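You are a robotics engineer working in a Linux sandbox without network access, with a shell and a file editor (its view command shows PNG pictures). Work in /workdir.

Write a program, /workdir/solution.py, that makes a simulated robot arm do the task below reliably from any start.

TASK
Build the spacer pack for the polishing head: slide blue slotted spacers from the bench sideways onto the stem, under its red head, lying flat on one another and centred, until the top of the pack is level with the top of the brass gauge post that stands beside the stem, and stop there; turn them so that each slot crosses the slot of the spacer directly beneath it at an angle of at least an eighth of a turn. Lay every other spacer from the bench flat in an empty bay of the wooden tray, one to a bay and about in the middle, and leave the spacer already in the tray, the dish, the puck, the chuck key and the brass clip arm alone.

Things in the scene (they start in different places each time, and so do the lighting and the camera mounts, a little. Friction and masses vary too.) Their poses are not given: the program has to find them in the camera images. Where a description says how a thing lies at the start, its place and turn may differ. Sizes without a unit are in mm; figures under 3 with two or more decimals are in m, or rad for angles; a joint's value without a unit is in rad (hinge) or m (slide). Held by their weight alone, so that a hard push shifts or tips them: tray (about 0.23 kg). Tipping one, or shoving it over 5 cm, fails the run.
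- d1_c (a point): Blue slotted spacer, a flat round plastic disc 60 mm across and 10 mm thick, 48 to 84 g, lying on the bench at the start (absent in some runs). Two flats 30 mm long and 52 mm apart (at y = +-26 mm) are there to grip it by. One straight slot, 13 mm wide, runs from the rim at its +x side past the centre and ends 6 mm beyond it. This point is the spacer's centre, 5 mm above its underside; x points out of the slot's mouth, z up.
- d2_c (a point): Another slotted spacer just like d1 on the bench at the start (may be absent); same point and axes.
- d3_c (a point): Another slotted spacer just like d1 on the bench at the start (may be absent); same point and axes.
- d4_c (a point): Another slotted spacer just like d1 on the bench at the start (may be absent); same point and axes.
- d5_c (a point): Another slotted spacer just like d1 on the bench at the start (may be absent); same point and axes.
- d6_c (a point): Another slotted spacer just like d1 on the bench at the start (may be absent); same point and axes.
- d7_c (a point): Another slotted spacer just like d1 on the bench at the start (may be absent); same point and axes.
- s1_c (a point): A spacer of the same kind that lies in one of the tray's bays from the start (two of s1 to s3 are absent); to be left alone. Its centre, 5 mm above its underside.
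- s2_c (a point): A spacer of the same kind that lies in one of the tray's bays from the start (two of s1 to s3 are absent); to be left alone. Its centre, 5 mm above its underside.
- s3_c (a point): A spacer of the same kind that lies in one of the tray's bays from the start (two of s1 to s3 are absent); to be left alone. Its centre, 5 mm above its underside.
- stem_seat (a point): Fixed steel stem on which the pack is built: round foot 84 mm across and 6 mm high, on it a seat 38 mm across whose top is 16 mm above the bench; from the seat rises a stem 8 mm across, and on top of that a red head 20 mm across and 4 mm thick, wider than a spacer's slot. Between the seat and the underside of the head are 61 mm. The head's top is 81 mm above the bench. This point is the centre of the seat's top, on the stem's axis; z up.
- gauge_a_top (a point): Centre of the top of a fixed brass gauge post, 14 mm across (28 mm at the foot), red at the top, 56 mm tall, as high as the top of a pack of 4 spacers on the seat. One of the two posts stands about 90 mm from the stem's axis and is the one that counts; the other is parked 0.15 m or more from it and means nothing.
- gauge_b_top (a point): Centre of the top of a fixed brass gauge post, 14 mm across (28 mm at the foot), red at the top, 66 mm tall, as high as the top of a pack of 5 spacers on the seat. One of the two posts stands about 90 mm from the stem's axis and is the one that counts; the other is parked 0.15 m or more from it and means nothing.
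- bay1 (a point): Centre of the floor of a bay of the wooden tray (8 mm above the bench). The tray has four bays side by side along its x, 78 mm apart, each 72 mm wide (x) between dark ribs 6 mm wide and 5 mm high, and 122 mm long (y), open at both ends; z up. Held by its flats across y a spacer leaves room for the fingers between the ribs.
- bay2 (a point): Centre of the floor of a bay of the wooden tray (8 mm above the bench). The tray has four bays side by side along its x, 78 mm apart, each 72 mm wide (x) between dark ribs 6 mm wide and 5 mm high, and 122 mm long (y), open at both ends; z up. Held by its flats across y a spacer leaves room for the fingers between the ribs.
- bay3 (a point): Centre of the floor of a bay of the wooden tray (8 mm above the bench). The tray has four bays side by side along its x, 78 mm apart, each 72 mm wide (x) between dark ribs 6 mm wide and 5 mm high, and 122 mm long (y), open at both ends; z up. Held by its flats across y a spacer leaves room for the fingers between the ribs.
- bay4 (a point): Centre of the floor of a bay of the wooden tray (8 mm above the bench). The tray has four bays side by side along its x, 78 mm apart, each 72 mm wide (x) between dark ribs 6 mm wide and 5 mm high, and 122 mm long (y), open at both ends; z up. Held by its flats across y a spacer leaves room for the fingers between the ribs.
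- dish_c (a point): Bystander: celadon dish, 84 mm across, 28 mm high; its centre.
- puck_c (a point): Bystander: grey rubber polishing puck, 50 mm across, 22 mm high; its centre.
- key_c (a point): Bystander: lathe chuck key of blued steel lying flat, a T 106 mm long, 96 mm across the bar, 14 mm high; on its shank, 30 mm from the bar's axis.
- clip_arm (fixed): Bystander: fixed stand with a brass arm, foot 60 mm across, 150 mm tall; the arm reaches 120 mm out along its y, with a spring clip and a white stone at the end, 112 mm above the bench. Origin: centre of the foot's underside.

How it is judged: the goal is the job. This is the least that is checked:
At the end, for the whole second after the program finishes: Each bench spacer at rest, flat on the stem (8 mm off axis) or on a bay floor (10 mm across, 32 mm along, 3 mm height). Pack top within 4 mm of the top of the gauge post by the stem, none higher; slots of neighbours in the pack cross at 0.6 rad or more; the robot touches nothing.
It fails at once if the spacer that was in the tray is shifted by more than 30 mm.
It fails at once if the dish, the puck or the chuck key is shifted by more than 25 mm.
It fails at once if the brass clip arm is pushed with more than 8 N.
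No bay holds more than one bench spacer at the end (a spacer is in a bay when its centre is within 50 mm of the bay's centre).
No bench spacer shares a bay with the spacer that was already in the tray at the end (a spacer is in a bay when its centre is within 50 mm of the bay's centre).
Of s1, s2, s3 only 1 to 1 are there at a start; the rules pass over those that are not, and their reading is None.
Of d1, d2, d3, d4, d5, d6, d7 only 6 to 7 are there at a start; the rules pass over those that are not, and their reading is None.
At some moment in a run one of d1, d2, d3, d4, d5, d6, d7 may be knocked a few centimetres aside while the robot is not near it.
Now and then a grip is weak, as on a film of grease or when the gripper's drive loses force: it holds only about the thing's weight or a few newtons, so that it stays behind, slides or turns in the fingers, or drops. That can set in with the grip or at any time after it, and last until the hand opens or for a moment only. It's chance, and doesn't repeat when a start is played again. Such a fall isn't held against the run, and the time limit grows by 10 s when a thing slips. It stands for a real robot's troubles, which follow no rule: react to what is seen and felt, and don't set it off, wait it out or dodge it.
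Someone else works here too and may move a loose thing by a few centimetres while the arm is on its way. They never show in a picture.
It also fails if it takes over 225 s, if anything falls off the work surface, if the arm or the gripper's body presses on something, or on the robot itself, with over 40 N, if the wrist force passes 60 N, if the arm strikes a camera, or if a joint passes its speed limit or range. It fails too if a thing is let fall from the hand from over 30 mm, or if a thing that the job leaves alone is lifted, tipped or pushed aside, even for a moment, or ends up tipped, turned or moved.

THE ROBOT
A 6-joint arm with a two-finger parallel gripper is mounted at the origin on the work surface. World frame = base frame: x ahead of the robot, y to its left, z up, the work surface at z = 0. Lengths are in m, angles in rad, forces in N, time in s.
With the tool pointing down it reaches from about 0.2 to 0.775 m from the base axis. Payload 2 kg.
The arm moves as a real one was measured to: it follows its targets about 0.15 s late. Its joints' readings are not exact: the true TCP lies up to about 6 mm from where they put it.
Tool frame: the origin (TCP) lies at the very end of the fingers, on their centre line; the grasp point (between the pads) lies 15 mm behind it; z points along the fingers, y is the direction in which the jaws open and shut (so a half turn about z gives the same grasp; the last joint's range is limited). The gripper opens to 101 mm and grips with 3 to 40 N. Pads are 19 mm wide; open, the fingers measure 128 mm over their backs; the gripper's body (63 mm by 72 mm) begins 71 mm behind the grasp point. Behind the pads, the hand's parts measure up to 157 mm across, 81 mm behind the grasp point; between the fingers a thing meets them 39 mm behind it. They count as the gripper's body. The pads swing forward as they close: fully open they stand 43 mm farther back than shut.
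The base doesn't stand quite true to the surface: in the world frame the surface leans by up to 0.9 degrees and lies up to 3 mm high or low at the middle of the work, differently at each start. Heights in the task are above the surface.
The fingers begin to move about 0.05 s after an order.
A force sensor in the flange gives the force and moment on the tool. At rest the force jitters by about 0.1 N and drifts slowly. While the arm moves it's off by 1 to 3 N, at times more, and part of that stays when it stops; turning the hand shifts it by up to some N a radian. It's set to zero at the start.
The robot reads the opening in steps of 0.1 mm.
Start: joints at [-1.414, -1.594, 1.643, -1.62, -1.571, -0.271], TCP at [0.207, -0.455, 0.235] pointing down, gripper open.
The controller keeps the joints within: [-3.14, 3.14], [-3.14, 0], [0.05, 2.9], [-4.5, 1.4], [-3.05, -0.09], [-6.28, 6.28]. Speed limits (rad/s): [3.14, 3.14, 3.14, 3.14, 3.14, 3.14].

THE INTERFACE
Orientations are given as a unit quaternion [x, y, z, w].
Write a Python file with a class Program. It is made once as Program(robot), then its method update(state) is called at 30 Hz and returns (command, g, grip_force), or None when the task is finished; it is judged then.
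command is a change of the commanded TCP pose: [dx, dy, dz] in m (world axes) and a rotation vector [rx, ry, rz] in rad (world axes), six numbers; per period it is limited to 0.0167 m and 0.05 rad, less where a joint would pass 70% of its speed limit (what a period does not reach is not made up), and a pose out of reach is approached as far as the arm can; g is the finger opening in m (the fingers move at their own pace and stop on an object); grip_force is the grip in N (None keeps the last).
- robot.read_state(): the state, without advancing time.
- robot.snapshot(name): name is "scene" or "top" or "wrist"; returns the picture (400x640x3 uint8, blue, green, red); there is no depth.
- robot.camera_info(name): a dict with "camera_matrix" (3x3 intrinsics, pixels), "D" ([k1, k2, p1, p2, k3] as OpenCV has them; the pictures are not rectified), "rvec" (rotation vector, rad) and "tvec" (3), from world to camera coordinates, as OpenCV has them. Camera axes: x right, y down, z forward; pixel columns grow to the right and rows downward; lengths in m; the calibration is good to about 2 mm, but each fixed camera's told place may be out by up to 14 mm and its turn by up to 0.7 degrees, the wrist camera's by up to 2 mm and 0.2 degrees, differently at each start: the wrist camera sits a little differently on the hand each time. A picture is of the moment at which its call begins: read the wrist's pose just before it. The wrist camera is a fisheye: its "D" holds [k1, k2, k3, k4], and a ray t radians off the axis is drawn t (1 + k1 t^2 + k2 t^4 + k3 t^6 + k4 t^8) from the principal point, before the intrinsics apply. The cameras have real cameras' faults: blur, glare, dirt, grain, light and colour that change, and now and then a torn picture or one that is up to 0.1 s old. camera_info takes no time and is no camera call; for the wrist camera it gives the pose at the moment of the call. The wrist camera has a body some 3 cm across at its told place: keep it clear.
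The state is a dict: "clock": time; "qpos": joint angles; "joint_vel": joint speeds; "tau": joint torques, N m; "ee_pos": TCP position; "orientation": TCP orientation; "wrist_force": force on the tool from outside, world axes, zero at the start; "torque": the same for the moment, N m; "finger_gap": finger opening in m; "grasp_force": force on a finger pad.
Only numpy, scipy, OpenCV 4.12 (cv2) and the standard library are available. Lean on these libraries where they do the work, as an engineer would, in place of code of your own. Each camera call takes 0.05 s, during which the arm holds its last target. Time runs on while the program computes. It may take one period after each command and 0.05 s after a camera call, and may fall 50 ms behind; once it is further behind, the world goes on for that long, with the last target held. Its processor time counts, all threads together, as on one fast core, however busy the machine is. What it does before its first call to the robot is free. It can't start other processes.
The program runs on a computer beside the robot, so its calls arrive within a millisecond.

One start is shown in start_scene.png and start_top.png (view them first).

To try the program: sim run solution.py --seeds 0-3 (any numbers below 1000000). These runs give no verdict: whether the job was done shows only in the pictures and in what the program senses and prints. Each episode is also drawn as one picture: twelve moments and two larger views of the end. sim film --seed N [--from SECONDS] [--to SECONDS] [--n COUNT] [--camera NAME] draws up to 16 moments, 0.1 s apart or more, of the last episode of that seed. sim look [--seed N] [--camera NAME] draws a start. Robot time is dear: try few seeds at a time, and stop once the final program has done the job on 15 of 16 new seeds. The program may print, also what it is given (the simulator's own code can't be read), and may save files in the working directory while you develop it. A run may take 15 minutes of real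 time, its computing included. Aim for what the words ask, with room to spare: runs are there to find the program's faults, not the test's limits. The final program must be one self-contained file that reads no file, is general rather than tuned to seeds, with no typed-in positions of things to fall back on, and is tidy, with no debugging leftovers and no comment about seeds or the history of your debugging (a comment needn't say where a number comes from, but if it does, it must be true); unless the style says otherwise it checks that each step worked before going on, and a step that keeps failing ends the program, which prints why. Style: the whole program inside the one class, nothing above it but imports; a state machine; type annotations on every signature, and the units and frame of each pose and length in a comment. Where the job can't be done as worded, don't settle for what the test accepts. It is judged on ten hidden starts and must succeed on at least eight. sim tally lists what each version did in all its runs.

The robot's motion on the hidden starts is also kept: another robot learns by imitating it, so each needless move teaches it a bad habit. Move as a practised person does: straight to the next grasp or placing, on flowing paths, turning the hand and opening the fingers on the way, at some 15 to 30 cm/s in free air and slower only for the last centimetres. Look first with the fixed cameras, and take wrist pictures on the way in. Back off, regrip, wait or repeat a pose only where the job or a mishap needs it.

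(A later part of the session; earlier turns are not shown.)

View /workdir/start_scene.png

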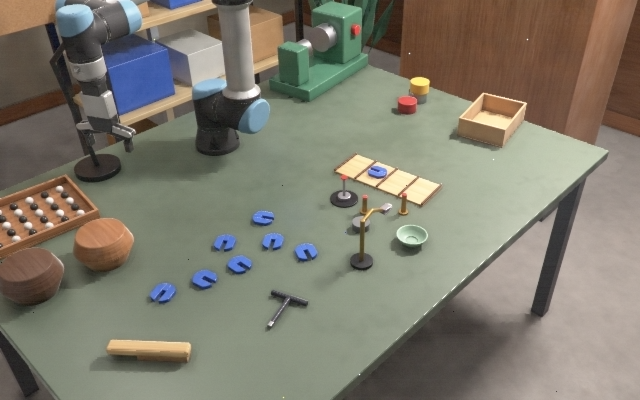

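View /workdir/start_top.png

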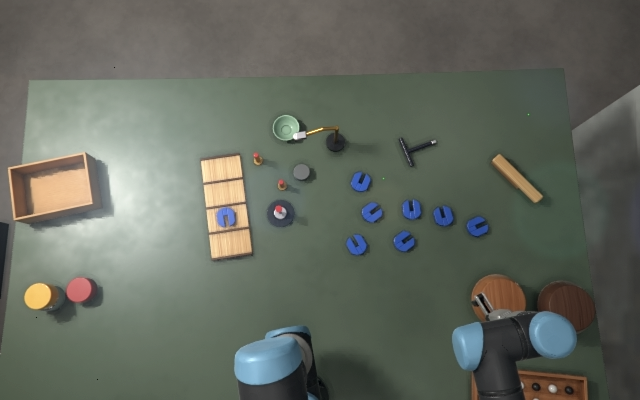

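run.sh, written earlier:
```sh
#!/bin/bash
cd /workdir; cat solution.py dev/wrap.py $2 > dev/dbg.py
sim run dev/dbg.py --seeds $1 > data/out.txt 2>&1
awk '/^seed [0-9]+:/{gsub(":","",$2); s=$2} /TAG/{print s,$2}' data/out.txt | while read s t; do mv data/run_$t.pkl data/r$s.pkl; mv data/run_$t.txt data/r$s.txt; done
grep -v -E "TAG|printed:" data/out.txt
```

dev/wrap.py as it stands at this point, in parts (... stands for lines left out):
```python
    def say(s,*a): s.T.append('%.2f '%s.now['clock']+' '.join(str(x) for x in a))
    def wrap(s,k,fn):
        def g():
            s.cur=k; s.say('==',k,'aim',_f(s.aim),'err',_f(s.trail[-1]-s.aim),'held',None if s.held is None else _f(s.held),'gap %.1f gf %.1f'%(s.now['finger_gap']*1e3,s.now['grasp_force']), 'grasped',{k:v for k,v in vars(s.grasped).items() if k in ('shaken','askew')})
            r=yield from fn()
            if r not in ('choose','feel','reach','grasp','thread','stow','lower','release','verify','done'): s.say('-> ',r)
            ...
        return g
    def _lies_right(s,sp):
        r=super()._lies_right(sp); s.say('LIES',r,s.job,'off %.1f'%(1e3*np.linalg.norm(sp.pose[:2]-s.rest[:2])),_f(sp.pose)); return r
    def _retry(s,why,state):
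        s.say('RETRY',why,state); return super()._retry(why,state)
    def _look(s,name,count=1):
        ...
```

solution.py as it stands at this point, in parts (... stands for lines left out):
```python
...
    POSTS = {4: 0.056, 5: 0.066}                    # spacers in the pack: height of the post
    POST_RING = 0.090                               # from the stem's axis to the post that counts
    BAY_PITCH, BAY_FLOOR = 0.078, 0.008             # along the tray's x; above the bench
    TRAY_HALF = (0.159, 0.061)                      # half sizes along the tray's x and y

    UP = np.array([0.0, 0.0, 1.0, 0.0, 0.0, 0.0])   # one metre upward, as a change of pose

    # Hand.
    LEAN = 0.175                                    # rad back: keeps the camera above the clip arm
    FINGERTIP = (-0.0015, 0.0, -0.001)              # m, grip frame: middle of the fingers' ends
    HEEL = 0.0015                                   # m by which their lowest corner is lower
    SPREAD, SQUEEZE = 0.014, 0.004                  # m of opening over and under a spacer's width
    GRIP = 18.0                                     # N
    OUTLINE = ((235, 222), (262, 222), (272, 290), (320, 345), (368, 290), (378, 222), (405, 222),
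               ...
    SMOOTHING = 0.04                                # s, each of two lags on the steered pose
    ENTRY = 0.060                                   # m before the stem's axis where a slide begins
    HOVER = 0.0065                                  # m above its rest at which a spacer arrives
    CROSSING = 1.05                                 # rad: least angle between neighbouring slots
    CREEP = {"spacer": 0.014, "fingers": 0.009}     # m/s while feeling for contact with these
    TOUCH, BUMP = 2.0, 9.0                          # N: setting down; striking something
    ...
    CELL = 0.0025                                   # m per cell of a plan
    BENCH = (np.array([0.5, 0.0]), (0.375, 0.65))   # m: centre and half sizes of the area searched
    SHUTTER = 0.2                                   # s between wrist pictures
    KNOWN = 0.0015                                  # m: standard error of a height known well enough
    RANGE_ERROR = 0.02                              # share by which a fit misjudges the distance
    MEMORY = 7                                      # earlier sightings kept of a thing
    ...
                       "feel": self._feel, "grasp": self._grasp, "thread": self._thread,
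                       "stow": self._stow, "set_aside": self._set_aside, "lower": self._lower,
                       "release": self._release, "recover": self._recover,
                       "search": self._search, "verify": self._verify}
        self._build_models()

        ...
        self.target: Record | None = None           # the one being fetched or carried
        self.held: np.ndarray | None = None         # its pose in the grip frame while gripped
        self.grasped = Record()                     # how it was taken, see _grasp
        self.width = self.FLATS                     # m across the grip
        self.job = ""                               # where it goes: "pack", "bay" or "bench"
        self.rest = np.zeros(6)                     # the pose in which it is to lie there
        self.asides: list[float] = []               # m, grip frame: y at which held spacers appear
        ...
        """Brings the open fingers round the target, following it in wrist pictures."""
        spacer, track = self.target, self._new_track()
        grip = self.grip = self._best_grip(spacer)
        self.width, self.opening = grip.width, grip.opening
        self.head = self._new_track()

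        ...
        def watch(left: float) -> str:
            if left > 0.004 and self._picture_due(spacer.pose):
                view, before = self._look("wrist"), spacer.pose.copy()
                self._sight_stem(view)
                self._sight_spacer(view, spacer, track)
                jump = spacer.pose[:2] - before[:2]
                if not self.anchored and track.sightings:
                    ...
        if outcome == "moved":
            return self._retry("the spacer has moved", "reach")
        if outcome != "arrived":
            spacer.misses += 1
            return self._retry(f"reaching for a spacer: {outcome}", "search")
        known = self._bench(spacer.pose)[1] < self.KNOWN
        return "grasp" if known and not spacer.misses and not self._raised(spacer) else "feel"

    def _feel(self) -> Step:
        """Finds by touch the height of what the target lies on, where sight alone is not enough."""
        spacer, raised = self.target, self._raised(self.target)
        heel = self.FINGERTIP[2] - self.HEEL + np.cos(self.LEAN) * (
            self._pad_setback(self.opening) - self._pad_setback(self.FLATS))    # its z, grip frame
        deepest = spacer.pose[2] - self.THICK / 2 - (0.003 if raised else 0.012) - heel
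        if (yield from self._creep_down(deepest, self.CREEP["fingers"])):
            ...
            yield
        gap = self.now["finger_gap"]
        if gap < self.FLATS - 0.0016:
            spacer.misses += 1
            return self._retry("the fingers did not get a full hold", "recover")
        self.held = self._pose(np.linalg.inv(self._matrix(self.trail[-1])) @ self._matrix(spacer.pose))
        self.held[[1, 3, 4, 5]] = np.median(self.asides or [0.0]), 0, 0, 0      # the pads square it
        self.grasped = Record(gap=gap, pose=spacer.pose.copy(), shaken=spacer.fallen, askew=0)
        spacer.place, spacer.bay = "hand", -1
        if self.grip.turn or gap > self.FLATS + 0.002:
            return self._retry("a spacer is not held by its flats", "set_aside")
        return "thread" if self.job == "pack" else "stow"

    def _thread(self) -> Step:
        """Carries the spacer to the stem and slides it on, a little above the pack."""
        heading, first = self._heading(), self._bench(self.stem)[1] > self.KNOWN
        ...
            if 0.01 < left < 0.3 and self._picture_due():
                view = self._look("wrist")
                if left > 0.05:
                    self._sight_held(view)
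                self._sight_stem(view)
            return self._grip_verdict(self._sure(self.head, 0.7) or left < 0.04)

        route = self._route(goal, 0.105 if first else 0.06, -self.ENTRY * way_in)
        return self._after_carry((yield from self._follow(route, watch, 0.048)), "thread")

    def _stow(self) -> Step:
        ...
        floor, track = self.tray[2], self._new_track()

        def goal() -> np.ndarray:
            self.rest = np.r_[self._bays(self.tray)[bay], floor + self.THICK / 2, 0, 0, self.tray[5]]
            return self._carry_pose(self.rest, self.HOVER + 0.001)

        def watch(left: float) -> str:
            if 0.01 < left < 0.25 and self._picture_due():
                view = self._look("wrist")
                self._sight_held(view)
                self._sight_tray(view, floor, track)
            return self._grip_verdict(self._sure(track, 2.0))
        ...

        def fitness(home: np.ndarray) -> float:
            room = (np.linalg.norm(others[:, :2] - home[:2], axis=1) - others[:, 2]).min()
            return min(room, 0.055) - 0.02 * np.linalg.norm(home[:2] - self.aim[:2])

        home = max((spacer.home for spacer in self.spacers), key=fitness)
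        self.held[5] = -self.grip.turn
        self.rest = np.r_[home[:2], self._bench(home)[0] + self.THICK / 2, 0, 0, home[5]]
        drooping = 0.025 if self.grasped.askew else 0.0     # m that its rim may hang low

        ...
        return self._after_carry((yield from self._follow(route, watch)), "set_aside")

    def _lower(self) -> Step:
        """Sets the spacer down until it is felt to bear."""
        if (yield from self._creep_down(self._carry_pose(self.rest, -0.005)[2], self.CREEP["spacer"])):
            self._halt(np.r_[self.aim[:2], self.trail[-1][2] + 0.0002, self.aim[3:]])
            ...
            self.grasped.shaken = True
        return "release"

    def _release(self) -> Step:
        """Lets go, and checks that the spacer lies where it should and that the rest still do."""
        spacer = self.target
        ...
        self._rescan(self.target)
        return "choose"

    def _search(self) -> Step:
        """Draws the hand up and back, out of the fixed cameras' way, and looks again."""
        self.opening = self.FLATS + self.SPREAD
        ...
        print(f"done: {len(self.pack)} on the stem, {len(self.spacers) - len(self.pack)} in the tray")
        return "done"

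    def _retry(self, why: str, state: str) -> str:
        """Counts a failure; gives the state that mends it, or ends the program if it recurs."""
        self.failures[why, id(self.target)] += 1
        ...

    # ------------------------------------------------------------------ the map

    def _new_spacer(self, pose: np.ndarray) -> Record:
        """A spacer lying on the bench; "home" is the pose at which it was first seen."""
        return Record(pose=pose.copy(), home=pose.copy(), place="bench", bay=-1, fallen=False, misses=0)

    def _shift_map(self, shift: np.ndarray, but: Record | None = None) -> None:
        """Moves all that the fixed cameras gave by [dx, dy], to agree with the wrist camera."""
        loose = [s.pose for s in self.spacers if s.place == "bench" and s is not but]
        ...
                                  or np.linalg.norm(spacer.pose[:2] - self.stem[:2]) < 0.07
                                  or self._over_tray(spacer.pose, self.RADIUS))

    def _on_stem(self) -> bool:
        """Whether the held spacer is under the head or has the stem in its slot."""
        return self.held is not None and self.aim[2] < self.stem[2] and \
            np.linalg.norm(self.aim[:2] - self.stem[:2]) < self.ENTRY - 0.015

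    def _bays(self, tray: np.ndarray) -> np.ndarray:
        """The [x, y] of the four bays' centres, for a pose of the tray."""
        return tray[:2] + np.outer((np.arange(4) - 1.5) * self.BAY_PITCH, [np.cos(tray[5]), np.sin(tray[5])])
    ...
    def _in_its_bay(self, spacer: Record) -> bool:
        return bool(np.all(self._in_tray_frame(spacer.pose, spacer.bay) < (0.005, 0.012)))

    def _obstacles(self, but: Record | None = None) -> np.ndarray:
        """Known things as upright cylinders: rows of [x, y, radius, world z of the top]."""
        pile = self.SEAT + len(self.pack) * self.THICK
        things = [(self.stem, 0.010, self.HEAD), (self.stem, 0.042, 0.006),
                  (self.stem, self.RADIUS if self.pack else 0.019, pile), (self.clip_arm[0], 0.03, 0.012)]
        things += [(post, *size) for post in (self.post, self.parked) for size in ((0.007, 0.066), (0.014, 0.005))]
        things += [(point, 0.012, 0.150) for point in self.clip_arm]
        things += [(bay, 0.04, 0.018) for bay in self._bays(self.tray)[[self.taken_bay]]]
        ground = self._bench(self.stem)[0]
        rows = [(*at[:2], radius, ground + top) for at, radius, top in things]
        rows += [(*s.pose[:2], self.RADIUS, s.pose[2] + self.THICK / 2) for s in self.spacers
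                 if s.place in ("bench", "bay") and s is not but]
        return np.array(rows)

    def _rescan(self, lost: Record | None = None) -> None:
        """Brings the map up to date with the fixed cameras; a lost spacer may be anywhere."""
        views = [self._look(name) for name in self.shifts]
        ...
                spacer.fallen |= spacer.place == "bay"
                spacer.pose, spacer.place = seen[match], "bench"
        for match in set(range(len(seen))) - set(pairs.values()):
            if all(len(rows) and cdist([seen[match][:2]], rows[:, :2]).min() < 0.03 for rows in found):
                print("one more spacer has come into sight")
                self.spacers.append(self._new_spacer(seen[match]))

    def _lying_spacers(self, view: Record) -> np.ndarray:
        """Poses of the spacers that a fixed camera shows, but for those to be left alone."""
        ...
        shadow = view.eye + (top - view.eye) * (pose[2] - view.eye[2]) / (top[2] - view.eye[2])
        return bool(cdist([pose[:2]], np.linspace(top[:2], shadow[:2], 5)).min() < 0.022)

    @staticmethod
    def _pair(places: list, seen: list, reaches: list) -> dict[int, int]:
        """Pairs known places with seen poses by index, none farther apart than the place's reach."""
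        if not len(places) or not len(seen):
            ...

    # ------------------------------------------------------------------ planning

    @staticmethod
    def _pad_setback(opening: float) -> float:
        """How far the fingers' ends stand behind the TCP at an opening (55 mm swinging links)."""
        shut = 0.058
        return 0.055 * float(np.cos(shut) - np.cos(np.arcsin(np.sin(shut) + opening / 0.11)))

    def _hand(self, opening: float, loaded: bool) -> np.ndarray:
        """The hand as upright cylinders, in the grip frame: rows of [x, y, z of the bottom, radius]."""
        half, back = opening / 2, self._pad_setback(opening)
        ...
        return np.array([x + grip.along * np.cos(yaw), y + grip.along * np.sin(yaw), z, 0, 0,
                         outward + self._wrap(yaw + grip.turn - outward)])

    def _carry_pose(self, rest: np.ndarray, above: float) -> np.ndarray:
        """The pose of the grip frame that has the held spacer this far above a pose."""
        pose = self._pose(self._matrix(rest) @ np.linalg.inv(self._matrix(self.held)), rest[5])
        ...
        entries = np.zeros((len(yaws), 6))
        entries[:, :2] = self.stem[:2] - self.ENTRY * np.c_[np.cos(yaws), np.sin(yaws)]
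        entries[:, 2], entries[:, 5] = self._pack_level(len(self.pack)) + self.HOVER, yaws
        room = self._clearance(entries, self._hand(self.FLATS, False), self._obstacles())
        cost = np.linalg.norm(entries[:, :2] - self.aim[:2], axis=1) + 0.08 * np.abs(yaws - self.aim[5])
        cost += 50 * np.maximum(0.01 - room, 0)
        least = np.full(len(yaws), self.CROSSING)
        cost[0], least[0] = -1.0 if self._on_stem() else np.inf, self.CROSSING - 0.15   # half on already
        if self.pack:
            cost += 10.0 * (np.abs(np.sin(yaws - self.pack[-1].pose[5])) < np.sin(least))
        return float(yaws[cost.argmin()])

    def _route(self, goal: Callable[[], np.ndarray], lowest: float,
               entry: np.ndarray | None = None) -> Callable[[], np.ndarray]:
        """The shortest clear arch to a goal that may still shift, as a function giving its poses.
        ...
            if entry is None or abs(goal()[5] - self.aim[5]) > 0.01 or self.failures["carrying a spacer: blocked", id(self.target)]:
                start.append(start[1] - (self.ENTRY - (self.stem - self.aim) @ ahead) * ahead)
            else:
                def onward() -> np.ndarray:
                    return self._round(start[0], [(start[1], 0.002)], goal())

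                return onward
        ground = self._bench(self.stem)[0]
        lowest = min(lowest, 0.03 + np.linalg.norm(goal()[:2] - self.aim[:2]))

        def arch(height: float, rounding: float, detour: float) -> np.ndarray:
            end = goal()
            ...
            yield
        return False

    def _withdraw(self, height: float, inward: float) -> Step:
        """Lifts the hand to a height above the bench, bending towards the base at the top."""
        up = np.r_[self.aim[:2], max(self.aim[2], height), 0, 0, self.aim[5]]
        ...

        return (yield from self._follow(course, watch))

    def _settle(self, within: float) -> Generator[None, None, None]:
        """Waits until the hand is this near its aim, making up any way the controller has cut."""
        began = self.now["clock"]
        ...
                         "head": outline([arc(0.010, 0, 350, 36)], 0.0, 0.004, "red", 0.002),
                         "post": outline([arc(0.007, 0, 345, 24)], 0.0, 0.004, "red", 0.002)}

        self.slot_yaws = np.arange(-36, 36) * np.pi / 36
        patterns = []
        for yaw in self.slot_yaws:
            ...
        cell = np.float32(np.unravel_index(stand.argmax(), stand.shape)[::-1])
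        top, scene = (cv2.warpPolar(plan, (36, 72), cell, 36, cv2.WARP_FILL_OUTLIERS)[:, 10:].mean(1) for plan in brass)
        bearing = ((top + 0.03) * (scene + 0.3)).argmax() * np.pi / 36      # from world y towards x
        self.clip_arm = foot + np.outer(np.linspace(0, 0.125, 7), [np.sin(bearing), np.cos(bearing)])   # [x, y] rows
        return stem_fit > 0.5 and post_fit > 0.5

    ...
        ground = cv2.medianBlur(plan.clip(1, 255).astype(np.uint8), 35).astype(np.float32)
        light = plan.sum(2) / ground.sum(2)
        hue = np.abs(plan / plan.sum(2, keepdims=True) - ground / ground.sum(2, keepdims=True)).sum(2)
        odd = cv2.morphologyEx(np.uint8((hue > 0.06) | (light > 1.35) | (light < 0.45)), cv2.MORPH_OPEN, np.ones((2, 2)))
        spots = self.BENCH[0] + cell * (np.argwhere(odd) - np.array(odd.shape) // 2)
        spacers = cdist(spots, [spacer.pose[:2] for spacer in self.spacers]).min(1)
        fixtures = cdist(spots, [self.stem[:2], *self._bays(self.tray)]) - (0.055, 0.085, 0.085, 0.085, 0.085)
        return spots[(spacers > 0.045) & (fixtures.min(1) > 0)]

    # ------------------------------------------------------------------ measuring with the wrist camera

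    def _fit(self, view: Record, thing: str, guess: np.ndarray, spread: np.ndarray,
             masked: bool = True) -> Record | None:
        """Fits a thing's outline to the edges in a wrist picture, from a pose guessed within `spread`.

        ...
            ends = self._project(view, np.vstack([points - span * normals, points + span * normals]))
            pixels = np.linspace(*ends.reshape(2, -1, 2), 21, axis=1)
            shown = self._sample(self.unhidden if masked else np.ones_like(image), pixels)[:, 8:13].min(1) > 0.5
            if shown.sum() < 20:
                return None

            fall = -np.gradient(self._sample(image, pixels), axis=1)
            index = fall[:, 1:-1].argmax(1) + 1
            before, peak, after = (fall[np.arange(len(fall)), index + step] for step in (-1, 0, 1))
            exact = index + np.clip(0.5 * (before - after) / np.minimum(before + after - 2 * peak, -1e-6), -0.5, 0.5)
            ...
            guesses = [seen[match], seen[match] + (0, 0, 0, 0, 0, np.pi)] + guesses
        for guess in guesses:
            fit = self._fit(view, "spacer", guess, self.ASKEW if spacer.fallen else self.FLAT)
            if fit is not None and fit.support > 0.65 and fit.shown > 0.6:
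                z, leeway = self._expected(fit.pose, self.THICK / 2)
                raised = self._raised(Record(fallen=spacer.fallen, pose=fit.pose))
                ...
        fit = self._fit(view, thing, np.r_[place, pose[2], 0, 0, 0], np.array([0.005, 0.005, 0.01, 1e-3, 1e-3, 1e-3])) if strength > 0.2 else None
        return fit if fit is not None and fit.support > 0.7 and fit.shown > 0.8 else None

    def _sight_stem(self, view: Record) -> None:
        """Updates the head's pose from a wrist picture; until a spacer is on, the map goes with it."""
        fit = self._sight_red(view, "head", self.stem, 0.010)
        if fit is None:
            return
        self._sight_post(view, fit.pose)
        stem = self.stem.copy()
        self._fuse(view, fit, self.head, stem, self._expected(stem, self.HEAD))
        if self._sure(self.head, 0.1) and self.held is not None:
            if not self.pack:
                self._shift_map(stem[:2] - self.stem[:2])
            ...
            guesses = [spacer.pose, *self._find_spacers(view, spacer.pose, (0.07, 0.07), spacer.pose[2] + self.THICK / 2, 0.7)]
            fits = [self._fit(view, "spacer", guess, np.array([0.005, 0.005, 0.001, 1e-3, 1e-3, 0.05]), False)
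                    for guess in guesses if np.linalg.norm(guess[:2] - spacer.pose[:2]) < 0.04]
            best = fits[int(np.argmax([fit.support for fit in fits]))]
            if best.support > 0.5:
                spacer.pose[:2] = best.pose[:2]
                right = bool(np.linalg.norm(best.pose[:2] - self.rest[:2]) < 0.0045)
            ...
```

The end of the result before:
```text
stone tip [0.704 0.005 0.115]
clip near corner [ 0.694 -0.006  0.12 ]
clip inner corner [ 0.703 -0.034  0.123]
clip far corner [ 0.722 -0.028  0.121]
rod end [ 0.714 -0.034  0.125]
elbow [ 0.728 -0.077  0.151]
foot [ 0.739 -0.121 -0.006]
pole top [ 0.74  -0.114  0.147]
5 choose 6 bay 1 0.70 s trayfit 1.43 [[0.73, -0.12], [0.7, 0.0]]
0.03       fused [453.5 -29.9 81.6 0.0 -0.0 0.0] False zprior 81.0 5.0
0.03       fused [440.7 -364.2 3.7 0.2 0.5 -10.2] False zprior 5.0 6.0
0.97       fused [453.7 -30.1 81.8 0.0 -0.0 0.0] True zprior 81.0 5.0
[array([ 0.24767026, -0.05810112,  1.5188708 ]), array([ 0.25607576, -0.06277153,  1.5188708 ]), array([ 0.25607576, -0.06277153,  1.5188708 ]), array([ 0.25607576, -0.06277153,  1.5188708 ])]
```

```bash
cd /workdir; python3 - <<'E'
exec(open('dev/ed.py').read())

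rep('''    HEEL = 0.0015                                   # m by which their lowest corner is lower
''','''    PAD = 0.009                                     # m from there to their front and back corners
    SOLE = 0.0025                                   # m from their lowest corner to a spacer's underside
''')
rep('''    TRAY_HALF = (0.159, 0.061)                      # half sizes along the tray's x and y
''','''    TRAY_HALF = (0.159, 0.061)                      # half sizes along the tray's x and y
    CLIP_ARM = ((0.0, 0.012, 0.0, 0.155), (0.025, 0.012, 0.14, 0.157), (0.045, 0.012, 0.14, 0.157),
                (0.067, 0.012, 0.125, 0.147), (0.088, 0.016, 0.1, 0.13), (0.105, 0.016, 0.1, 0.125),
                (0.120, 0.016, 0.1, 0.125))         # way out from the pole, radius, bottom, top
''')
rep("CROSSING = 1.05 ","CROSSING = 1.15 ")
rep('''"search": self._search, "verify"''','''"square": self._square, "search": self._search, "verify"''')
rep('''        self.width = self.FLATS                     # m across the grip
''','''        self.grip = Record()                        # the grip chosen for it, see _best_grip
        self.bulge = (0.0, 0.0)                     # see _pack_bulge
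''')
rep("self.width, self.opening = grip.width, grip.opening","self.opening = grip.opening")
s=s.replace("self.width","self.grip.width")

rep('''            spacer.misses += 1
            return self._retry(f"reaching for a spacer: {outcome}", "search")
''','''            spacer.misses += 1
            if spacer.rumoured:
                self.spacers.remove(spacer)
            return self._retry(f"reaching for a spacer: {outcome}", "search")
        if spacer.rumoured and self.pack and np.linalg.norm(spacer.pose[:2] - self.stem[:2]) < 0.16:
            print("the top spacer has come off the pack")
            self.spacers.remove(self.pack.pop())
            self.job = "pack"
        spacer.rumoured = False
''')
between("        heel = self.FINGERTIP[2] - self.HEEL","    def _thread(self)",'''        heel = self._heel(self.opening, self.aim[4])
        deepest = spacer.pose[2] - self.THICK / 2 - (0.003 if raised else 0.012) - heel
        if (yield from self._creep_down(deepest, self.CREEP["fingers"])):
            level = self.trail[-1][2] + heel
            spacer.pose[2] = min(level + self.THICK / 2, spacer.pose[2] + 0.002 if raised else np.inf)
            if not raised:
                self.soundings.append(np.r_[1.0, spacer.pose[:2] - self.BENCH[0], level])
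            self._halt(np.r_[self.aim[:2], level + self.SOLE - self._heel(self.grip.width, self.aim[4]), self.aim[3:]])
        elif raised:
            self.aim = self._grip_pose(spacer, self.grip) - 0.001 * self.UP
        else:
            return self._retry("the bench is not where it was seen", "search")
        return "grasp"

    def _grasp(self) -> Step:
        """Shuts the fingers, unless the pack needs mending first, and checks the hold by its width."""
        spacer, grip = self.target, self.grip
        if self.job == "pack" and self.pack and not spacer.fallen:
            mend = self._check_pack(["top"])
            if mend in ("square", "choose"):
                return self._retry("the pack has been disturbed", mend)
        yield from self._settle(0.0015)
        self.opening = grip.width - self.SQUEEZE
        began, gap, zero = self.now["clock"], np.inf, self.force_zero[2]
        while self.now["clock"] < began + (0.2 if gap - self.now["finger_gap"] < 0.0002 else 1.0):
            gap = self.now["finger_gap"]
            if self.now["wrist_force"][2] - zero > self.BUMP:       # the pads swing onto the bench
                self._halt(self.aim + 0.0004 * self.UP)
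            yield
        gap = self.now["finger_gap"]
        if gap < grip.width - (0.0016 if grip.plain else 0.0026):   # pads sink further over an edge
            spacer.misses += 1
            return self._retry("the fingers did not get a full hold", "recover")
        spacer.pose[3:] = 0, 0, self.trail[-1][5] - grip.turn       # the pads have squared it
        self.held = self._pose(np.linalg.inv(self._matrix(self.trail[-1])) @ self._matrix(spacer.pose))
        self.held[1] = np.median(self.asides or [0.0])
        self.grasped = Record(gap=gap, pose=spacer.pose.copy(), shaken=spacer.fallen, askew=0)
        spacer.place, spacer.bay = "hand", -1
        if gap > grip.width + 0.002 or (self.job == "pack" and not grip.plain):
            return self._retry("a spacer is not held squarely", "set_aside")
        return "thread" if self.job == "pack" else "stow"

''')
rep('''                self._sight_stem(view)
            return self._grip_verdict''','''                self._sight_stem(view, True)
            return self._grip_verdict''')
rep('''            self.rest = np.r_[self._bays(self.tray)[bay], floor + self.THICK / 2, 0, 0, self.tray[5]]
''','''            yaw = self.tray[5] - self.grip.turn
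            self.rest = np.r_[self._bays(self.tray)[bay], floor + self.THICK / 2, 0, 0, yaw]
''')
rep('''                self._sight_held(view)
                self._sight_tray''','''                if self.grip.plain:
                    self._sight_held(view)
                self._sight_tray''')
rep('''        self.held[5] = -self.grip.turn
''','')
rep('''            return min(room, 0.055) - 0.02''','''            return min(room, 0.055) - 0.02''')
between('''        """Sets the spacer down until it is felt to bear."""''','''    def _release''','''        """Sets the spacer down until it is felt to bear, and checks the height at which it does."""
        deepest = self._carry_pose(self.rest, -0.012 if self.job == "pack" and self.pack else -0.006)[2]
        if not (yield from self._creep_down(deepest, self.CREEP["spacer"])):
            self.grasped.shaken = True
            return "release"
        self._halt(np.r_[self.aim[:2], self.trail[-1][2] + 0.0002, self.aim[3:]])
        under = {"pack": self.SEAT + len(self.pack) * self.THICK, "bay": self.BAY_FLOOR, "bench": 0.0}
        rise = self._held_pose()[2] - under[self.job] - self.grasped.pose[2]        # of the bench
        (there, error), here = self._bench(self.rest), self._bench(self.grasped.pose)[0]
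        if self.job == "pack" and self.pack and rise - (there - here) < -0.007:
            lost = self.pack.pop()
            lost.place, lost.fallen, lost.pose = "bench", True, self._behind_pack(lost.pose[5])
            return self._retry("the top spacer has come off the pack", "thread")
        if abs(rise - (there - here)) > 0.002 + 3 * error:
            self.grasped.shaken = True
        if not self.grasped.shaken:
            self.soundings.append(np.r_[0.0, self.rest[:2] - self.grasped.pose[:2], rise])
        return "release"

''')
between("    def _search(self)","    def _retry(self",'''    def _square(self) -> Step:
        """Pushes spacers that stick out of the pack back on, with the tips of the shut fingers."""
        yaw, out = self.bulge
        for index in reversed(range(len(self.pack))):
            heading = self.pack[index].pose[5]
            if abs(self._wrap(heading - yaw)) > 0.6:
                continue
            way_in = np.array([np.cos(heading), np.sin(heading), 0.0])
            self.head = self._new_track()

            def goal() -> np.ndarray:
                level = self._pack_level(index) - self.THICK / 2 + 0.0005 - self._heel(0.0, 0.0)
                return np.r_[self.stem[:2] - (self.RADIUS + self.PAD + 0.001) * way_in[:2], level, 0, 0, heading]

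            def watch(left: float) -> str:
                if self.trail[-1][2] > self._bench(self.aim)[0] + 0.045:
                    self.opening = 0.0
                if 0.005 < left < 0.2 and self._picture_due():
                    self._sight_stem(self._look("wrist"), True)
                return "creep" if left < 0.004 else "go"

            route = self._route(goal, 0.09, -(out + 0.025) * way_in, 0.0)
            outcome = yield from self._follow(route, watch)
            yield from self._settle(0.0007)
            yield from self._glide([], self.aim - 0.012 * np.r_[way_in, 0, 0, 0])
            if outcome != "arrived":
                return self._retry(f"squaring the pack: {outcome}", "search")
        return "choose"

    def _search(self) -> Step:
        """Draws the hand up and aside, out of the fixed cameras' way, and looks again."""
        self.opening = self.FLATS + self.SPREAD
        yield from self._withdraw(0.18, 0.1)
        yield from self._settle(0.003)
        self._sight_stem(self._look("wrist"))
        self._rescan(self.target)
        return "choose"

    def _verify(self) -> Step:
        """Lifts the hand clear and checks the whole job."""
        yield from self._withdraw(0.11, 0.06)
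        mend = self._check_pack(list(self.shifts))
        if mend in ("square", "choose"):
            return self._retry("the pack has been disturbed", mend)
        self._rescan()
        if any(spacer.place == "bench" for spacer in self.spacers):
            return self._retry("a spacer is out of place", "choose")
        if len(self.pack) != self._pack_size():
            return self._retry("the pack is short and no spacer is left in sight", "search")
        print(f"done: {len(self.pack)} on the stem, {len(self.spacers) - len(self.pack)} in the tray"
              + ("" if mend == "sound" else "; the last look did not show the pack"))
        return "done"

    def _check_pack(self, cameras: list[str]) -> str:
        """Looks at the pack: "sound", "hidden", or the state that mends it."""
        for name in cameras:
            bulge = self._pack_bulge(self._look(name))
            if bulge is not None and bulge[1] > self.BULGE:
                bulge = self._pack_bulge(self._look(name, 3))
            if bulge is None:
                continue
            self.bulge = yaw, out = bulge
            if out > self.RADIUS:
                self.spacers.append(self._new_spacer(self._behind_pack(yaw), True))
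                return "choose"
            return "square" if out > self.BULGE else "sound"
        return "hidden"

''')
rep('''    KNOWN = 0.0015 ''','''    BULGE = 0.0045                                  # m that a spacer may seem to stick out of the pack
    KNOWN = 0.0015 ''')
between("    def _new_spacer(","    def _shift_map",'''    def _new_spacer(self, pose: np.ndarray, rumoured: bool = False) -> Record:
        """A spacer on the bench. "home" is a clear place for it; a "rumoured" one has turned up
        during the work and is yet to be seen by the wrist camera."""
        home = self.spacers[0].home if rumoured else pose
        return Record(pose=pose.copy(), home=home.copy(), place="bench", bay=-1, misses=0,
                      fallen=rumoured, rumoured=rumoured)

    def _behind_pack(self, yaw: float) -> np.ndarray:
        """About where a spacer comes to lie that slides off the pack with its slot at this yaw."""
        place = self.stem[:2] - 0.065 * np.array([np.cos(yaw), np.sin(yaw)])
        return np.r_[place, self._bench(place)[0] + self.THICK, 0, 0, yaw]

''')
rep('''            if all(len(rows) and cdist([seen[match][:2]], rows[:, :2]).min() < 0.03 for rows in found):
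                print("one more spacer has come into sight")
                self.spacers.append(self._new_spacer(seen[match]))
''','''            if np.linalg.norm(seen[match][:2] - self.stem[:2]) < 0.16 or all(
                    len(rows) and cdist([seen[match][:2]], rows[:, :2]).min() < 0.03 for rows in found):
                print("one more spacer has come into sight")
                self.spacers.append(self._new_spacer(seen[match], True))
''')
between("    def _on_stem(self)","    def _bays(self",'''    def _from_stem(self) -> float:
        """How far the held spacer's centre is from the stem's axis; infinite if it is above the head."""
        below = self.held is not None and self.aim[2] < self.stem[2]
        return float(np.linalg.norm(self.aim[:2] - self.stem[:2])) if below else np.inf

    def _half_on(self) -> bool:
        """Whether the held spacer has the stem in its slot, at the height of the pack's top."""
        return self._from_stem() < self.RADIUS and abs(self.aim[2] - self._pack_level(len(self.pack)) - 0.003) < 0.006

''')
between("    def _obstacles(self","    def _rescan",'''    def _obstacles(self, but: Record | None = None) -> np.ndarray:
        """Known things as upright cylinders: rows of [x, y, radius, world z of bottom and top]."""
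        pile = self.SEAT + len(self.pack) * self.THICK
        things = [(self.stem, 0.010, 0, self.HEAD), (self.stem, 0.042, 0, 0.006), (self.clip_arm[0], 0.03, 0, 0.012),
                  (self.stem, self.RADIUS if self.pack else 0.019, 0, pile),
                  (self._bays(self.tray)[self.taken_bay], 0.04, 0, self.BAY_FLOOR + self.THICK)]
        things += [(post, *size) for post in (self.post, self.parked) for size in ((0.007, 0, 0.066), (0.014, 0, 0.005))]
        things += [(point, *piece[1:]) for point, piece in zip(self.clip_arm, self.CLIP_ARM)]
        rows = [(*at[:2], radius, *(self._bench(at)[0] + np.array(heights))) for at, radius, *heights in things]
        rows += [(*s.pose[:2], self.RADIUS, -1.0, s.pose[2] + self.THICK / 2) for s in self.spacers
                 if s.place in ("bench", "bay") and s is not but]
        return np.array(rows)

''')
between("    def _hand(self","    def _carry_pose",'''    def _heel(self, opening: float, pitch: float) -> float:
        """The height of the fingers' lowest corner over the grip frame's origin, with that frame pitched."""
        tip = self.tool[:3, 3] - self._pad_setback(opening) * self.tool[:3, 2]
        return float(np.cos(pitch) * tip[2] - np.sin(pitch) * tip[0] - self.PAD * np.sin(self.LEAN - pitch))

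    def _hand(self, opening: float, loaded: bool = False) -> np.ndarray:
        """The hand as upright cylinders: rows of [x, y, z (grip frame), radius, half height]."""
        half, back = opening / 2, self._pad_setback(opening)
        side = [(x, half + 0.006, back + 0.005, 0.007, 0.005) for x in (0.004, -0.004)]         # pads
        side += [(0, half + 0.009, back + 0.022, 0.011, 0.012), (0, half + 0.016, back + 0.047, 0.014, 0.012),
                 (0, 0.022, 0.075, 0.018, 0.012)]                                               # links
        side += [(x, 0.019, z, 0.018, 0.012) for x in (0.015, -0.015) for z in (0.098, 0.122, 0.146, 0.17)]  # body
        parts = [(x, sign * y, -z, *size) for x, y, z, *size in side for sign in (1, -1)]
        parts = np.array(parts + [(x, 0, -0.173, 0.022, 0.02) for x in (0.055, 0.098)])         # camera
        parts[:, :3] = parts[:, :3] @ self.tool[:3, :3].T + self.tool[:3, 3]                    # from the tool frame
        return np.vstack([parts, (0, 0, 0, self.RADIUS, self.THICK / 2)]) if loaded else parts

    @staticmethod
    def _clearance(poses: np.ndarray, hand: np.ndarray, obstacles: np.ndarray) -> np.ndarray:
        """The least gap between the hand and the obstacles at each of some poses of the grip frame."""
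        obstacles = obstacles[cdist(obstacles[:, :2], poses[:, :2]).min(1) < 0.15]
        turns = Rotation.from_euler("xyz", poses[:, 3:]).as_matrix()
        parts = (poses[:, None, :3] + hand[:, :3] @ turns.transpose(0, 2, 1)).reshape(-1, 3)
        radius, half = np.tile(hand[:, 3:].T, len(poses))[..., None]
        beside = cdist(parts[:, :2], obstacles[:, :2]) - obstacles[:, 2] - radius
        over = np.maximum(parts[:, 2:] - obstacles[:, 4], obstacles[:, 3] - parts[:, 2:]) - half
        return np.maximum(beside, over).reshape(len(poses), -1).min(1, initial=1.0)

    def _best_grip(self, spacer: Record) -> Record:
        """The plainest grip that leaves room for the hand.

        A grip may be narrower, moved along the flats, shallower, leaning further back (under the
        clip arm) or turned so that it takes the spacer across its rim.
        """
        obstacles = self._obstacles(spacer)
        if np.linalg.norm(spacer.pose[:2] - spacer.home[:2]) > 0.012:
            near = self.clutter[np.linalg.norm(self.clutter - spacer.pose[:2], axis=1) < 0.08]
            obstacles = np.vstack([obstacles, *((*spot, 0.002, -1.0, self._bench(spot)[0] + 0.03) for spot in near)])
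        obstacles[:, 4] -= 0.003                    # the fingers may pass closer above than beside
        best = Record(cost=np.inf)
        for kind, (price, turn, lean, spread, along, rise) in enumerate(self.grips):
            if price >= best.cost:
                break
            width = 2 * self.RADIUS if turn else self.FLATS
            grip = Record(kind=kind, plain=not (turn or lean), turn=turn, lean=lean, along=along, rise=rise,
                          width=width, opening=width + spread)
            pose = self._grip_pose(spacer, grip)
            way_in = np.array([self._lifted(pose, height) for height in (0, 0.01, 0.03, 0.05)])
            room = min(self._clearance(way_in, self._hand(grip.opening), obstacles).min(),
                       self._clearance(pose[None], self._hand(width), obstacles)[0])
            grip.tight, grip.cost = room < 0.002, price + 200 * max(0.004 - room, 0)
            if grip.cost < best.cost:
                best = grip
        return best

    def _grip_pose(self, spacer: Record, grip: Record) -> np.ndarray:
        """The pose of the grip frame that takes the spacer with this grip."""
        x, y, z, _, _, yaw = spacer.pose
        z += self.SOLE + grip.rise - self.THICK / 2 - self._heel(grip.width, -grip.lean)
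        outward = np.arctan2(y, x)
        return np.array([x + grip.along * np.cos(yaw), y + grip.along * np.sin(yaw), z, 0, -grip.lean,
                         outward + self._wrap(yaw + grip.turn - outward)])

    @staticmethod
    def _lifted(pose: np.ndarray, height: float) -> np.ndarray:
        """A pose of the grip frame raised by a height; a hand that leans further back draws back too."""
        back = 1.7 * height * min(pose[4], 0.0)
        return pose + (back * np.cos(pose[5]), back * np.sin(pose[5]), height, 0, 0, 0)

''')
rep("self._hand(self.FLATS, False)","self._hand(self.FLATS)")
rep("-1.0 if self._on_stem() else np.inf, self.CROSSING - 0.15   # half on already","-1.0 if self._half_on() else np.inf, self.CROSSING - 0.2")
between("    def _route(self","    @staticmethod\n    def _round",'''    def _route(self, goal: Callable[[], np.ndarray], lowest: float, entry: np.ndarray | None = None,
               opening: float | None = None) -> Callable[[], np.ndarray]:
        """The shortest clear arch to a goal that may still shift, as a function giving its poses.

        It cruises at least `lowest` above the bench and comes down on the goal, or on the point
        at the offset `entry` [dx, dy, dz] from it, from where it runs straight in. A spacer that
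        is held by the stem is first drawn back from it.
        """
        start = [self.aim.copy()]
        if self._from_stem() < self.ENTRY - 0.003:
            ahead = np.array([np.cos(self.aim[5]), np.sin(self.aim[5]), 0, 0, 0, 0])
            start.append(start[0] + 0.003 * self.UP)
            start.append(start[1] - (self.ENTRY + 0.005 - (self.stem - self.aim) @ ahead) * ahead)
        ground = self._bench(self.aim)[0]
        lowest = min(lowest, 0.03 + np.linalg.norm(goal()[:2] - self.aim[:2]))

        def arch(height: float, rounding: float, detour: float) -> np.ndarray:
            end, leave = goal(), start[-1]
            last = self._lifted(end, 0.022) if entry is None else end + np.r_[entry, 0, 0, 0]
            top = max(ground + height, last[2] + 0.004)
            first = self._lifted(leave, np.clip(top - 0.004 - leave[2], 0, 0.02))
            rise, fall = self._lifted(first, max(top - first[2], 0)), self._lifted(last, top - last[2])
            middle = (rise + fall) / 2
            middle[:2] *= 1 - detour / np.linalg.norm(middle[:2])
            corners = [(pose, 0.004) for pose in start[1:]] + [(first, 0.0), (rise, rounding), (middle, 0.1)]
            return self._round(start[0], corners + [(fall, rounding), (last, 0.0 if entry is None else 0.012)], end)

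        loaded = self.held is not None
        hand = self._hand(self.grip.width if loaded else self.opening if opening is None else opening, loaded)
        obstacles = self._obstacles(self.target if opening is None else None)

        def cost(shape: tuple[float, float, float]) -> float:
            curve = arch(*shape)
            arc = self._arc(curve)
            marks = np.arange(0, arc[-1], 0.008)
            poses = np.column_stack([np.interp(marks, arc, column) for column in curve.T])
            shortfall = np.maximum(0.018 - self._clearance(poses, hand, obstacles), 0)
            return float(arc[-1] + 500 * (shortfall ** 2).sum())

        heights = [lowest] + [height for height in (0.06, 0.09, 0.107) if height > lowest]
        best = min(product(heights, (0.07, 0.025), (0.0, 0.05, 0.11)), key=cost)

        def course() -> np.ndarray:
            return arch(*best)

        return course

''')
rep('''        route = self._route(goal, 0.105 if first else 0.06, -self.ENTRY * way_in)
''','''        def onward() -> np.ndarray:
            return self._round(start, [(np.r_[start[:2], goal()[2], start[3:]], 0.002)], goal())

        start = self.aim.copy()
        straight = heading == start[5] and not self.failures["carrying a spacer: blocked", id(self.target)]
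        route = onward if straight else self._route(goal, 0.105 if first else 0.06, -self.ENTRY * way_in)
''')
between("    def _withdraw(self","    def _settle(self",'''    def _glide(self, corners: list[tuple[np.ndarray, float]], end: np.ndarray) -> Step:
        """Runs through fixed corners to a pose."""
        curve = self._round(self.aim, corners, end)

        def course() -> np.ndarray:
            return curve

        def watch(left: float) -> str:
            return "go"

        return (yield from self._follow(course, watch))

    def _withdraw(self, height: float, aside: float) -> Step:
        """Lifts the hand to a height, bending at the top away from the stem and the clip arm."""
        up = self._lifted(self.aim, max(height - self.aim[2], 0.0))
        outward = up[:2] / np.linalg.norm(up[:2])
        across = np.array([-outward[1], outward[0]])
        way = across * np.copysign(1.0, across @ (up[:2] - self.stem[:2])) if self._over_tray(up) else -outward
        return (yield from self._glide([(up, 0.03)], up + np.r_[aside * way, 0, 0, 0, 0]))

''')
rep('''        self.slot_yaws = ''','''        grips = [(0.7 * abs(turn) + 1.2 * lean + 10 * (self.SPREAD - spread + abs(along)) + 50 * rise, turn, lean, spread, along, rise)
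                 for turn, lean, spread, along, rise in product(
                     (0.0, 0.96, -0.96), (0.0, 0.18, 0.36), (self.SPREAD, 0.008), (0.0, 0.007, -0.007), (0.0, 0.003))
                 if not (turn and along) and not (lean and rise)]
        self.grips = sorted(grips)                  # by price, see _best_grip

        self.slot_yaws = ''')
rep("np.outer(np.linspace(0, 0.125, 7), [np.sin","np.outer(np.array(self.CLIP_ARM)[:, 0], [np.sin")
rep("(hue > 0.06) | (light > 1.35) | (light < 0.45)","(hue > 0.04) | (light > 1.3) | (light < 0.55)")
rep('''    # ------------------------------------------------------------------ measuring with''','''    def _pack_bulge(self, view: Record) -> tuple[float, float] | None:
        """The slot yaw of the spacer that sticks out farthest behind the pack in a fixed camera's
        picture, and by how much; None if the pack is hidden. The head marks the axis."""
        red = self._plan(view, self._tint(view, "red"), self.stem, (0.04, 0.04), self.stem[2] - 0.002)
        axis, strength = self._peak(self._spot(red, 0.008), self.stem)
        level = self._pack_level(len(self.pack) // 2)
        plan = self._plan(view, self._tint(view, "blue"), axis, (0.075, 0.075), level)
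        x, y = self._cells(0.075, self.CELL)
        depth = np.full(x.shape, -1.0)              # m inside the outline that a sound pack would have
        for (index, spacer), face in product(enumerate(self.pack), (-0.5, 0.5)):
            scale = (view.eye[2] - self._pack_level(index) - face * self.THICK) / (view.eye[2] - level)
            there = scale * (x + 1j * y) + (1 - scale) * complex(*(view.eye[:2] - axis))
            there *= np.exp(-1j * spacer.pose[5])
            depth = np.maximum(depth, np.minimum(self.RADIUS - abs(there), self.FLATS / 2 - abs(there.imag)))
        ground, full = np.median(plan[depth < -0.01]), np.percentile(plan[depth > 0.003], 60)
        if strength < 0.3 or full < ground + 20:
            return None

        def extent(blue: np.ndarray) -> np.ndarray:
            """How far it is blue without a break, each 5 degrees from world y towards x."""
            rays = cv2.warpPolar(np.float32(np.maximum(blue.clip(0, 1), depth > 0.009)), (30, 72), (30, 30), 30,
                                 cv2.INTER_LINEAR + cv2.WARP_FILL_OUTLIERS)
            return self.CELL * np.minimum.accumulate(rays, axis=1).sum(1)

        excess = extent(2 * (plan - ground) / (full - ground) - 0.4) - extent(depth / self.CELL + 0.5)
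        if np.median(excess) < -0.005:
            return None
        rears = [round((-np.pi / 2 - spacer.pose[5]) * 36 / np.pi) for spacer in self.pack]
        outs = [np.median(excess.take(range(rear - 3, rear + 4), mode="wrap")) for rear in rears]
        return float(self.pack[int(np.argmax(outs))].pose[5]), float(max(outs) - np.clip(np.median(excess), -0.001, 0.002))

    # ------------------------------------------------------------------ measuring with''')
rep('''            if shown.sum() < 20:
                return None

            fall = -np.gradient(self._sample(image, pixels), axis=1)
''','''            profiles = self._sample(image, pixels)
            inside = profiles[:, :8].max(1) - np.percentile(profiles, 10)
            shown &= inside > 0.25 * np.percentile(inside, 90)      # else something is in front of it
            if shown.sum() < 16:
                return Record(pose=pose, support=0.0, shown=0.0)

            fall = -np.gradient(profiles, axis=1)
''')
rep('''masked: bool = True) -> Record | None:''','''masked: bool = True) -> Record:''')
rep("if fit is not None and fit.support > 0.65 and fit.shown > 0.6:","if fit.support > 0.65 and fit.support * fit.shown > (0.3 if track.sightings else 0.45):")
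between("    def _sight_stem(","        fit = self._sight_red(view, \"head\"",'''    def _sight_stem(self, view: Record, aiming: bool = False) -> None:
        """Sights head and post. When `aiming` at the stem this updates the head's pose, and until
        a spacer is on, the map goes with it."""
''')
rep("if self._sure(self.head, 0.1) and self.held is not None:","if aiming and self._sure(self.head, 0.1):")
rep("best = fits[int(np.argmax([fit.support for fit in fits]))]\n            if best.support > 0.5:","best = fits[int(np.argmax([fit.support * fit.shown for fit in fits]))]\n            if best.support * best.shown > 0.5:")
save()
w=open('dev/wrap.py').read()
w=w.replace("    def _retry(s,","    def _pack_bulge(s,v):\n        r=super()._pack_bulge(v); s.say('BULGE #%d'%(len(s.V)-1),v.name,len(s.pack),r and '%.0f %.1f'%(np.degrees(r[0]),r[1]*1e3)); return r\n    def _retry(s,")
w=w.replace("'held',None if","'grip',getattr(s.grip,'kind',None),'held',None if")
open('dev/wrap.py','w').write(w)
E
dev/run.sh 5,110,113,137; grep BULGE data/r{5,110,113,137}.txt; grep "== grasp" data/r{5,110,113,137}.txt | grep -v "grip 0" | cut -c1-150
```

```text
seed 5: stopped at 35.87 s: the arm or the gripper's body pressed on something with over 40 N (35.87 s, 0.34 s of it while the program computed)
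  peaks (forces smoothed over 0.04 s; joint_speed as a share of its limit): {'wrist_N': 54.41, 'joint_speed': 0.55}
    31.3 s: the post's height is unclear
    33.2 s: the post's height is unclear
    34.8 s: the post's height is unclear
seed 110: ran (54.37 s, 0.58 s of it while the program computed)
  peaks (forces smoothed over 0.04 s; joint_speed as a share of its limit): {'wrist_N': 23.06, 'joint_speed': 0.47}; upsets: ['d5 knocked at 39.1 s']
    5.1 s: a spacer slipped out of the fingers
    done: 5 on the stem, 1 in the tray
    post rays 26 spread 0.31 h=68.9 5
    soundings [1. 1. 0. 0. 0. 0. 0.] res [ 0.2 -0.2  0.1  0.1  0.3 -0.7  1.2] pack yaw [-50.  16.  82.  -1.  68.] off [1.8 1.8 1.7 1.7 0.9]
seed 113: ran (62.53 s, 0.59 s of it while the program computed)
  peaks (forces smoothed over 0.04 s; joint_speed as a share of its limit): {'wrist_N': 31.52, 'joint_speed': 0.51}
    21.5 s: a spacer did not come to lie right
    28.1 s: the top spacer has come off the pack
    28.6 s: carrying a spacer: blocked
    31.3 s: carrying a spacer: blocked
    36.8 s: reaching for a spacer: not seen clearly
    41.8 s: reaching for a spacer: not seen clearly
    48.6 s: carrying a spacer: blocked
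    54.8 s: carrying a spacer: blocked
    giving up after 5 tries: carrying a spacer: blocked
    post rays 20 spread 0.23 h=66.6 5
    soundings [1. 0. 0.] res [-0. -0.  0.] pack yaw [43.] off [3.8]
seed 137: ran (58.69 s, 0.59 s of it while the program computed)
  peaks (forces smoothed over 0.04 s; joint_speed as a share of its limit): {'wrist_N': 16.59, 'joint_speed': 0.43}; upsets: ['d1 was moved 26 mm at 6.0 s', 'd4 knocked at 38.8 s']
    a spacer lies 0.028 m from where it was
    a spacer lies 0.046 m from where it was
    done: 5 on the stem, 2 in the tray
    post rays 16 spread 0.48 h=68.4 5
    soundings [1. 0. 0. 0. 0. 0. 0. 0.] res [-0.  -0.1  0.   0.1  0.  -0.2  0.5 -0.1] pack yaw [-49.  17.  84. -28.  40.] off [5.  2.  2.4 4.6 0.9]
seed 5 drawn, picture: /workdir/pics/film_42_5.png
seed 110 drawn, picture: /workdir/pics/film_42_110.png
seed 113 drawn, picture: /workdir/pics/film_42_113.png
seed 137 drawn, picture: /workdir/pics/film_42_137.png
4 run
data/r110.txt:15.48 BULGE #36 top 1 -50 -0.1
data/r110.txt:22.88 BULGE #60 top 2 16 0.5
data/r110.txt:30.02 BULGE #84 top 3 -50 -0.2
data/r110.txt:37.52 BULGE #106 top 4 -50 -0.2
data/r110.txt:52.62 BULGE #148 top 5 82 1.1
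data/r113.txt:12.17 BULGE #35 top 1 43 -0.2
data/r113.txt:18.47 BULGE #59 top 2 -24 0.6
data/r113.txt:46.02 BULGE #140 top 1 43 -3.8
data/r113.txt:52.12 BULGE #154 top 1 43 -4.1
data/r113.txt:58.27 BULGE #169 top 1 43 -3.1
data/r137.txt:11.19 BULGE #32 top 1 None
data/r137.txt:18.12 BULGE #54 top 2 17 -0.1
data/r137.txt:25.86 BULGE #76 top 3 84 0.7
data/r137.txt:33.69 BULGE #98 top 4 -49 -0.4
data/r137.txt:56.94 BULGE #149 top 5 84 0.9
data/r5.txt:4.47 == grasp aim [446.4 -360.3 2.8 0.0 0.0 -10.3] err [0.0 -0.0 -7.6 -0.0 -0.0 -0.0] held None gap 66.0 gf 1.8 grasped {}
data/r5.txt:6.77 == grasp aim [446.6 -361.4 2.8 0.0 0.0 -10.4] err [-0.0 0.0 6.0 0.0 0.0 -0.0] held None gap 66.0 gf 0.0 grasped {'shaken': True, 'ask
data/r5.txt:15.45 == grasp aim [603.7 -130.9 6.3 0.0 0.0 -70.9] err [0.0 -0.0 -7.6 0.0 -0.0 -0.0] held None gap 66.0 gf 2.2 grasped {'shaken': True, '
data/r5.txt:22.92 == grasp aim [518.7 -195.2 5.1 0.0 0.0 35.9] err [0.0 -0.0 6.1 0.0 0.0 -0.0] held None gap 66.0 gf 0.0 grasped {'shaken': False, 'as
data/r5.txt:29.43 == grasp aim [627.8 -258.4 4.6 0.0 0.0 -16.1] err [-0.0 -0.0 5.7 0.0 0.0 -0.0] held None gap 66.0 gf 0.0 grasped {'shaken': False, '
data/r5.txt:36.90 == grasp aim [550.8 -360.8 3.2 0.0 0.0 17.7] err [-0.1 0.0 5.7 0.0 0.0 -0.0] held None gap 66.0 gf 0.0 grasped {'shaken': False, 'as
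data/r5.txt:53.45 == grasp aim [440.2 156.8 17.3 0.0 0.0 5.9] err [0.0 0.0 -7.6 0.0 -0.0 -0.0] held None gap 66.0 gf 1.8 grasped {'shaken': False, 'as
data/r110.txt:47.30 == grasp aim [693.6 -26.0 8.8 0.0 -0.0 59.6] err [-0.0 0.0 1.5 -0.0 -0.0 0.0] grip 3 held None gap 66.0 gf 0.0 grasped {'shaken': 
data/r137.txt:40.79 == grasp aim [628.3 -49.5 8.6 0.0 -10.3 -5.2] err [-1.6 0.1 5.0 0.0 0.0 -0.0] grip 14 held None gap 66.0 gf 0.0 grasped {'shaken':
mv: cannot stat 'data/run_1.99515.pkl': No such file or directory
mv: cannot stat 'data/run_1.99515.txt': No such file or directory
```

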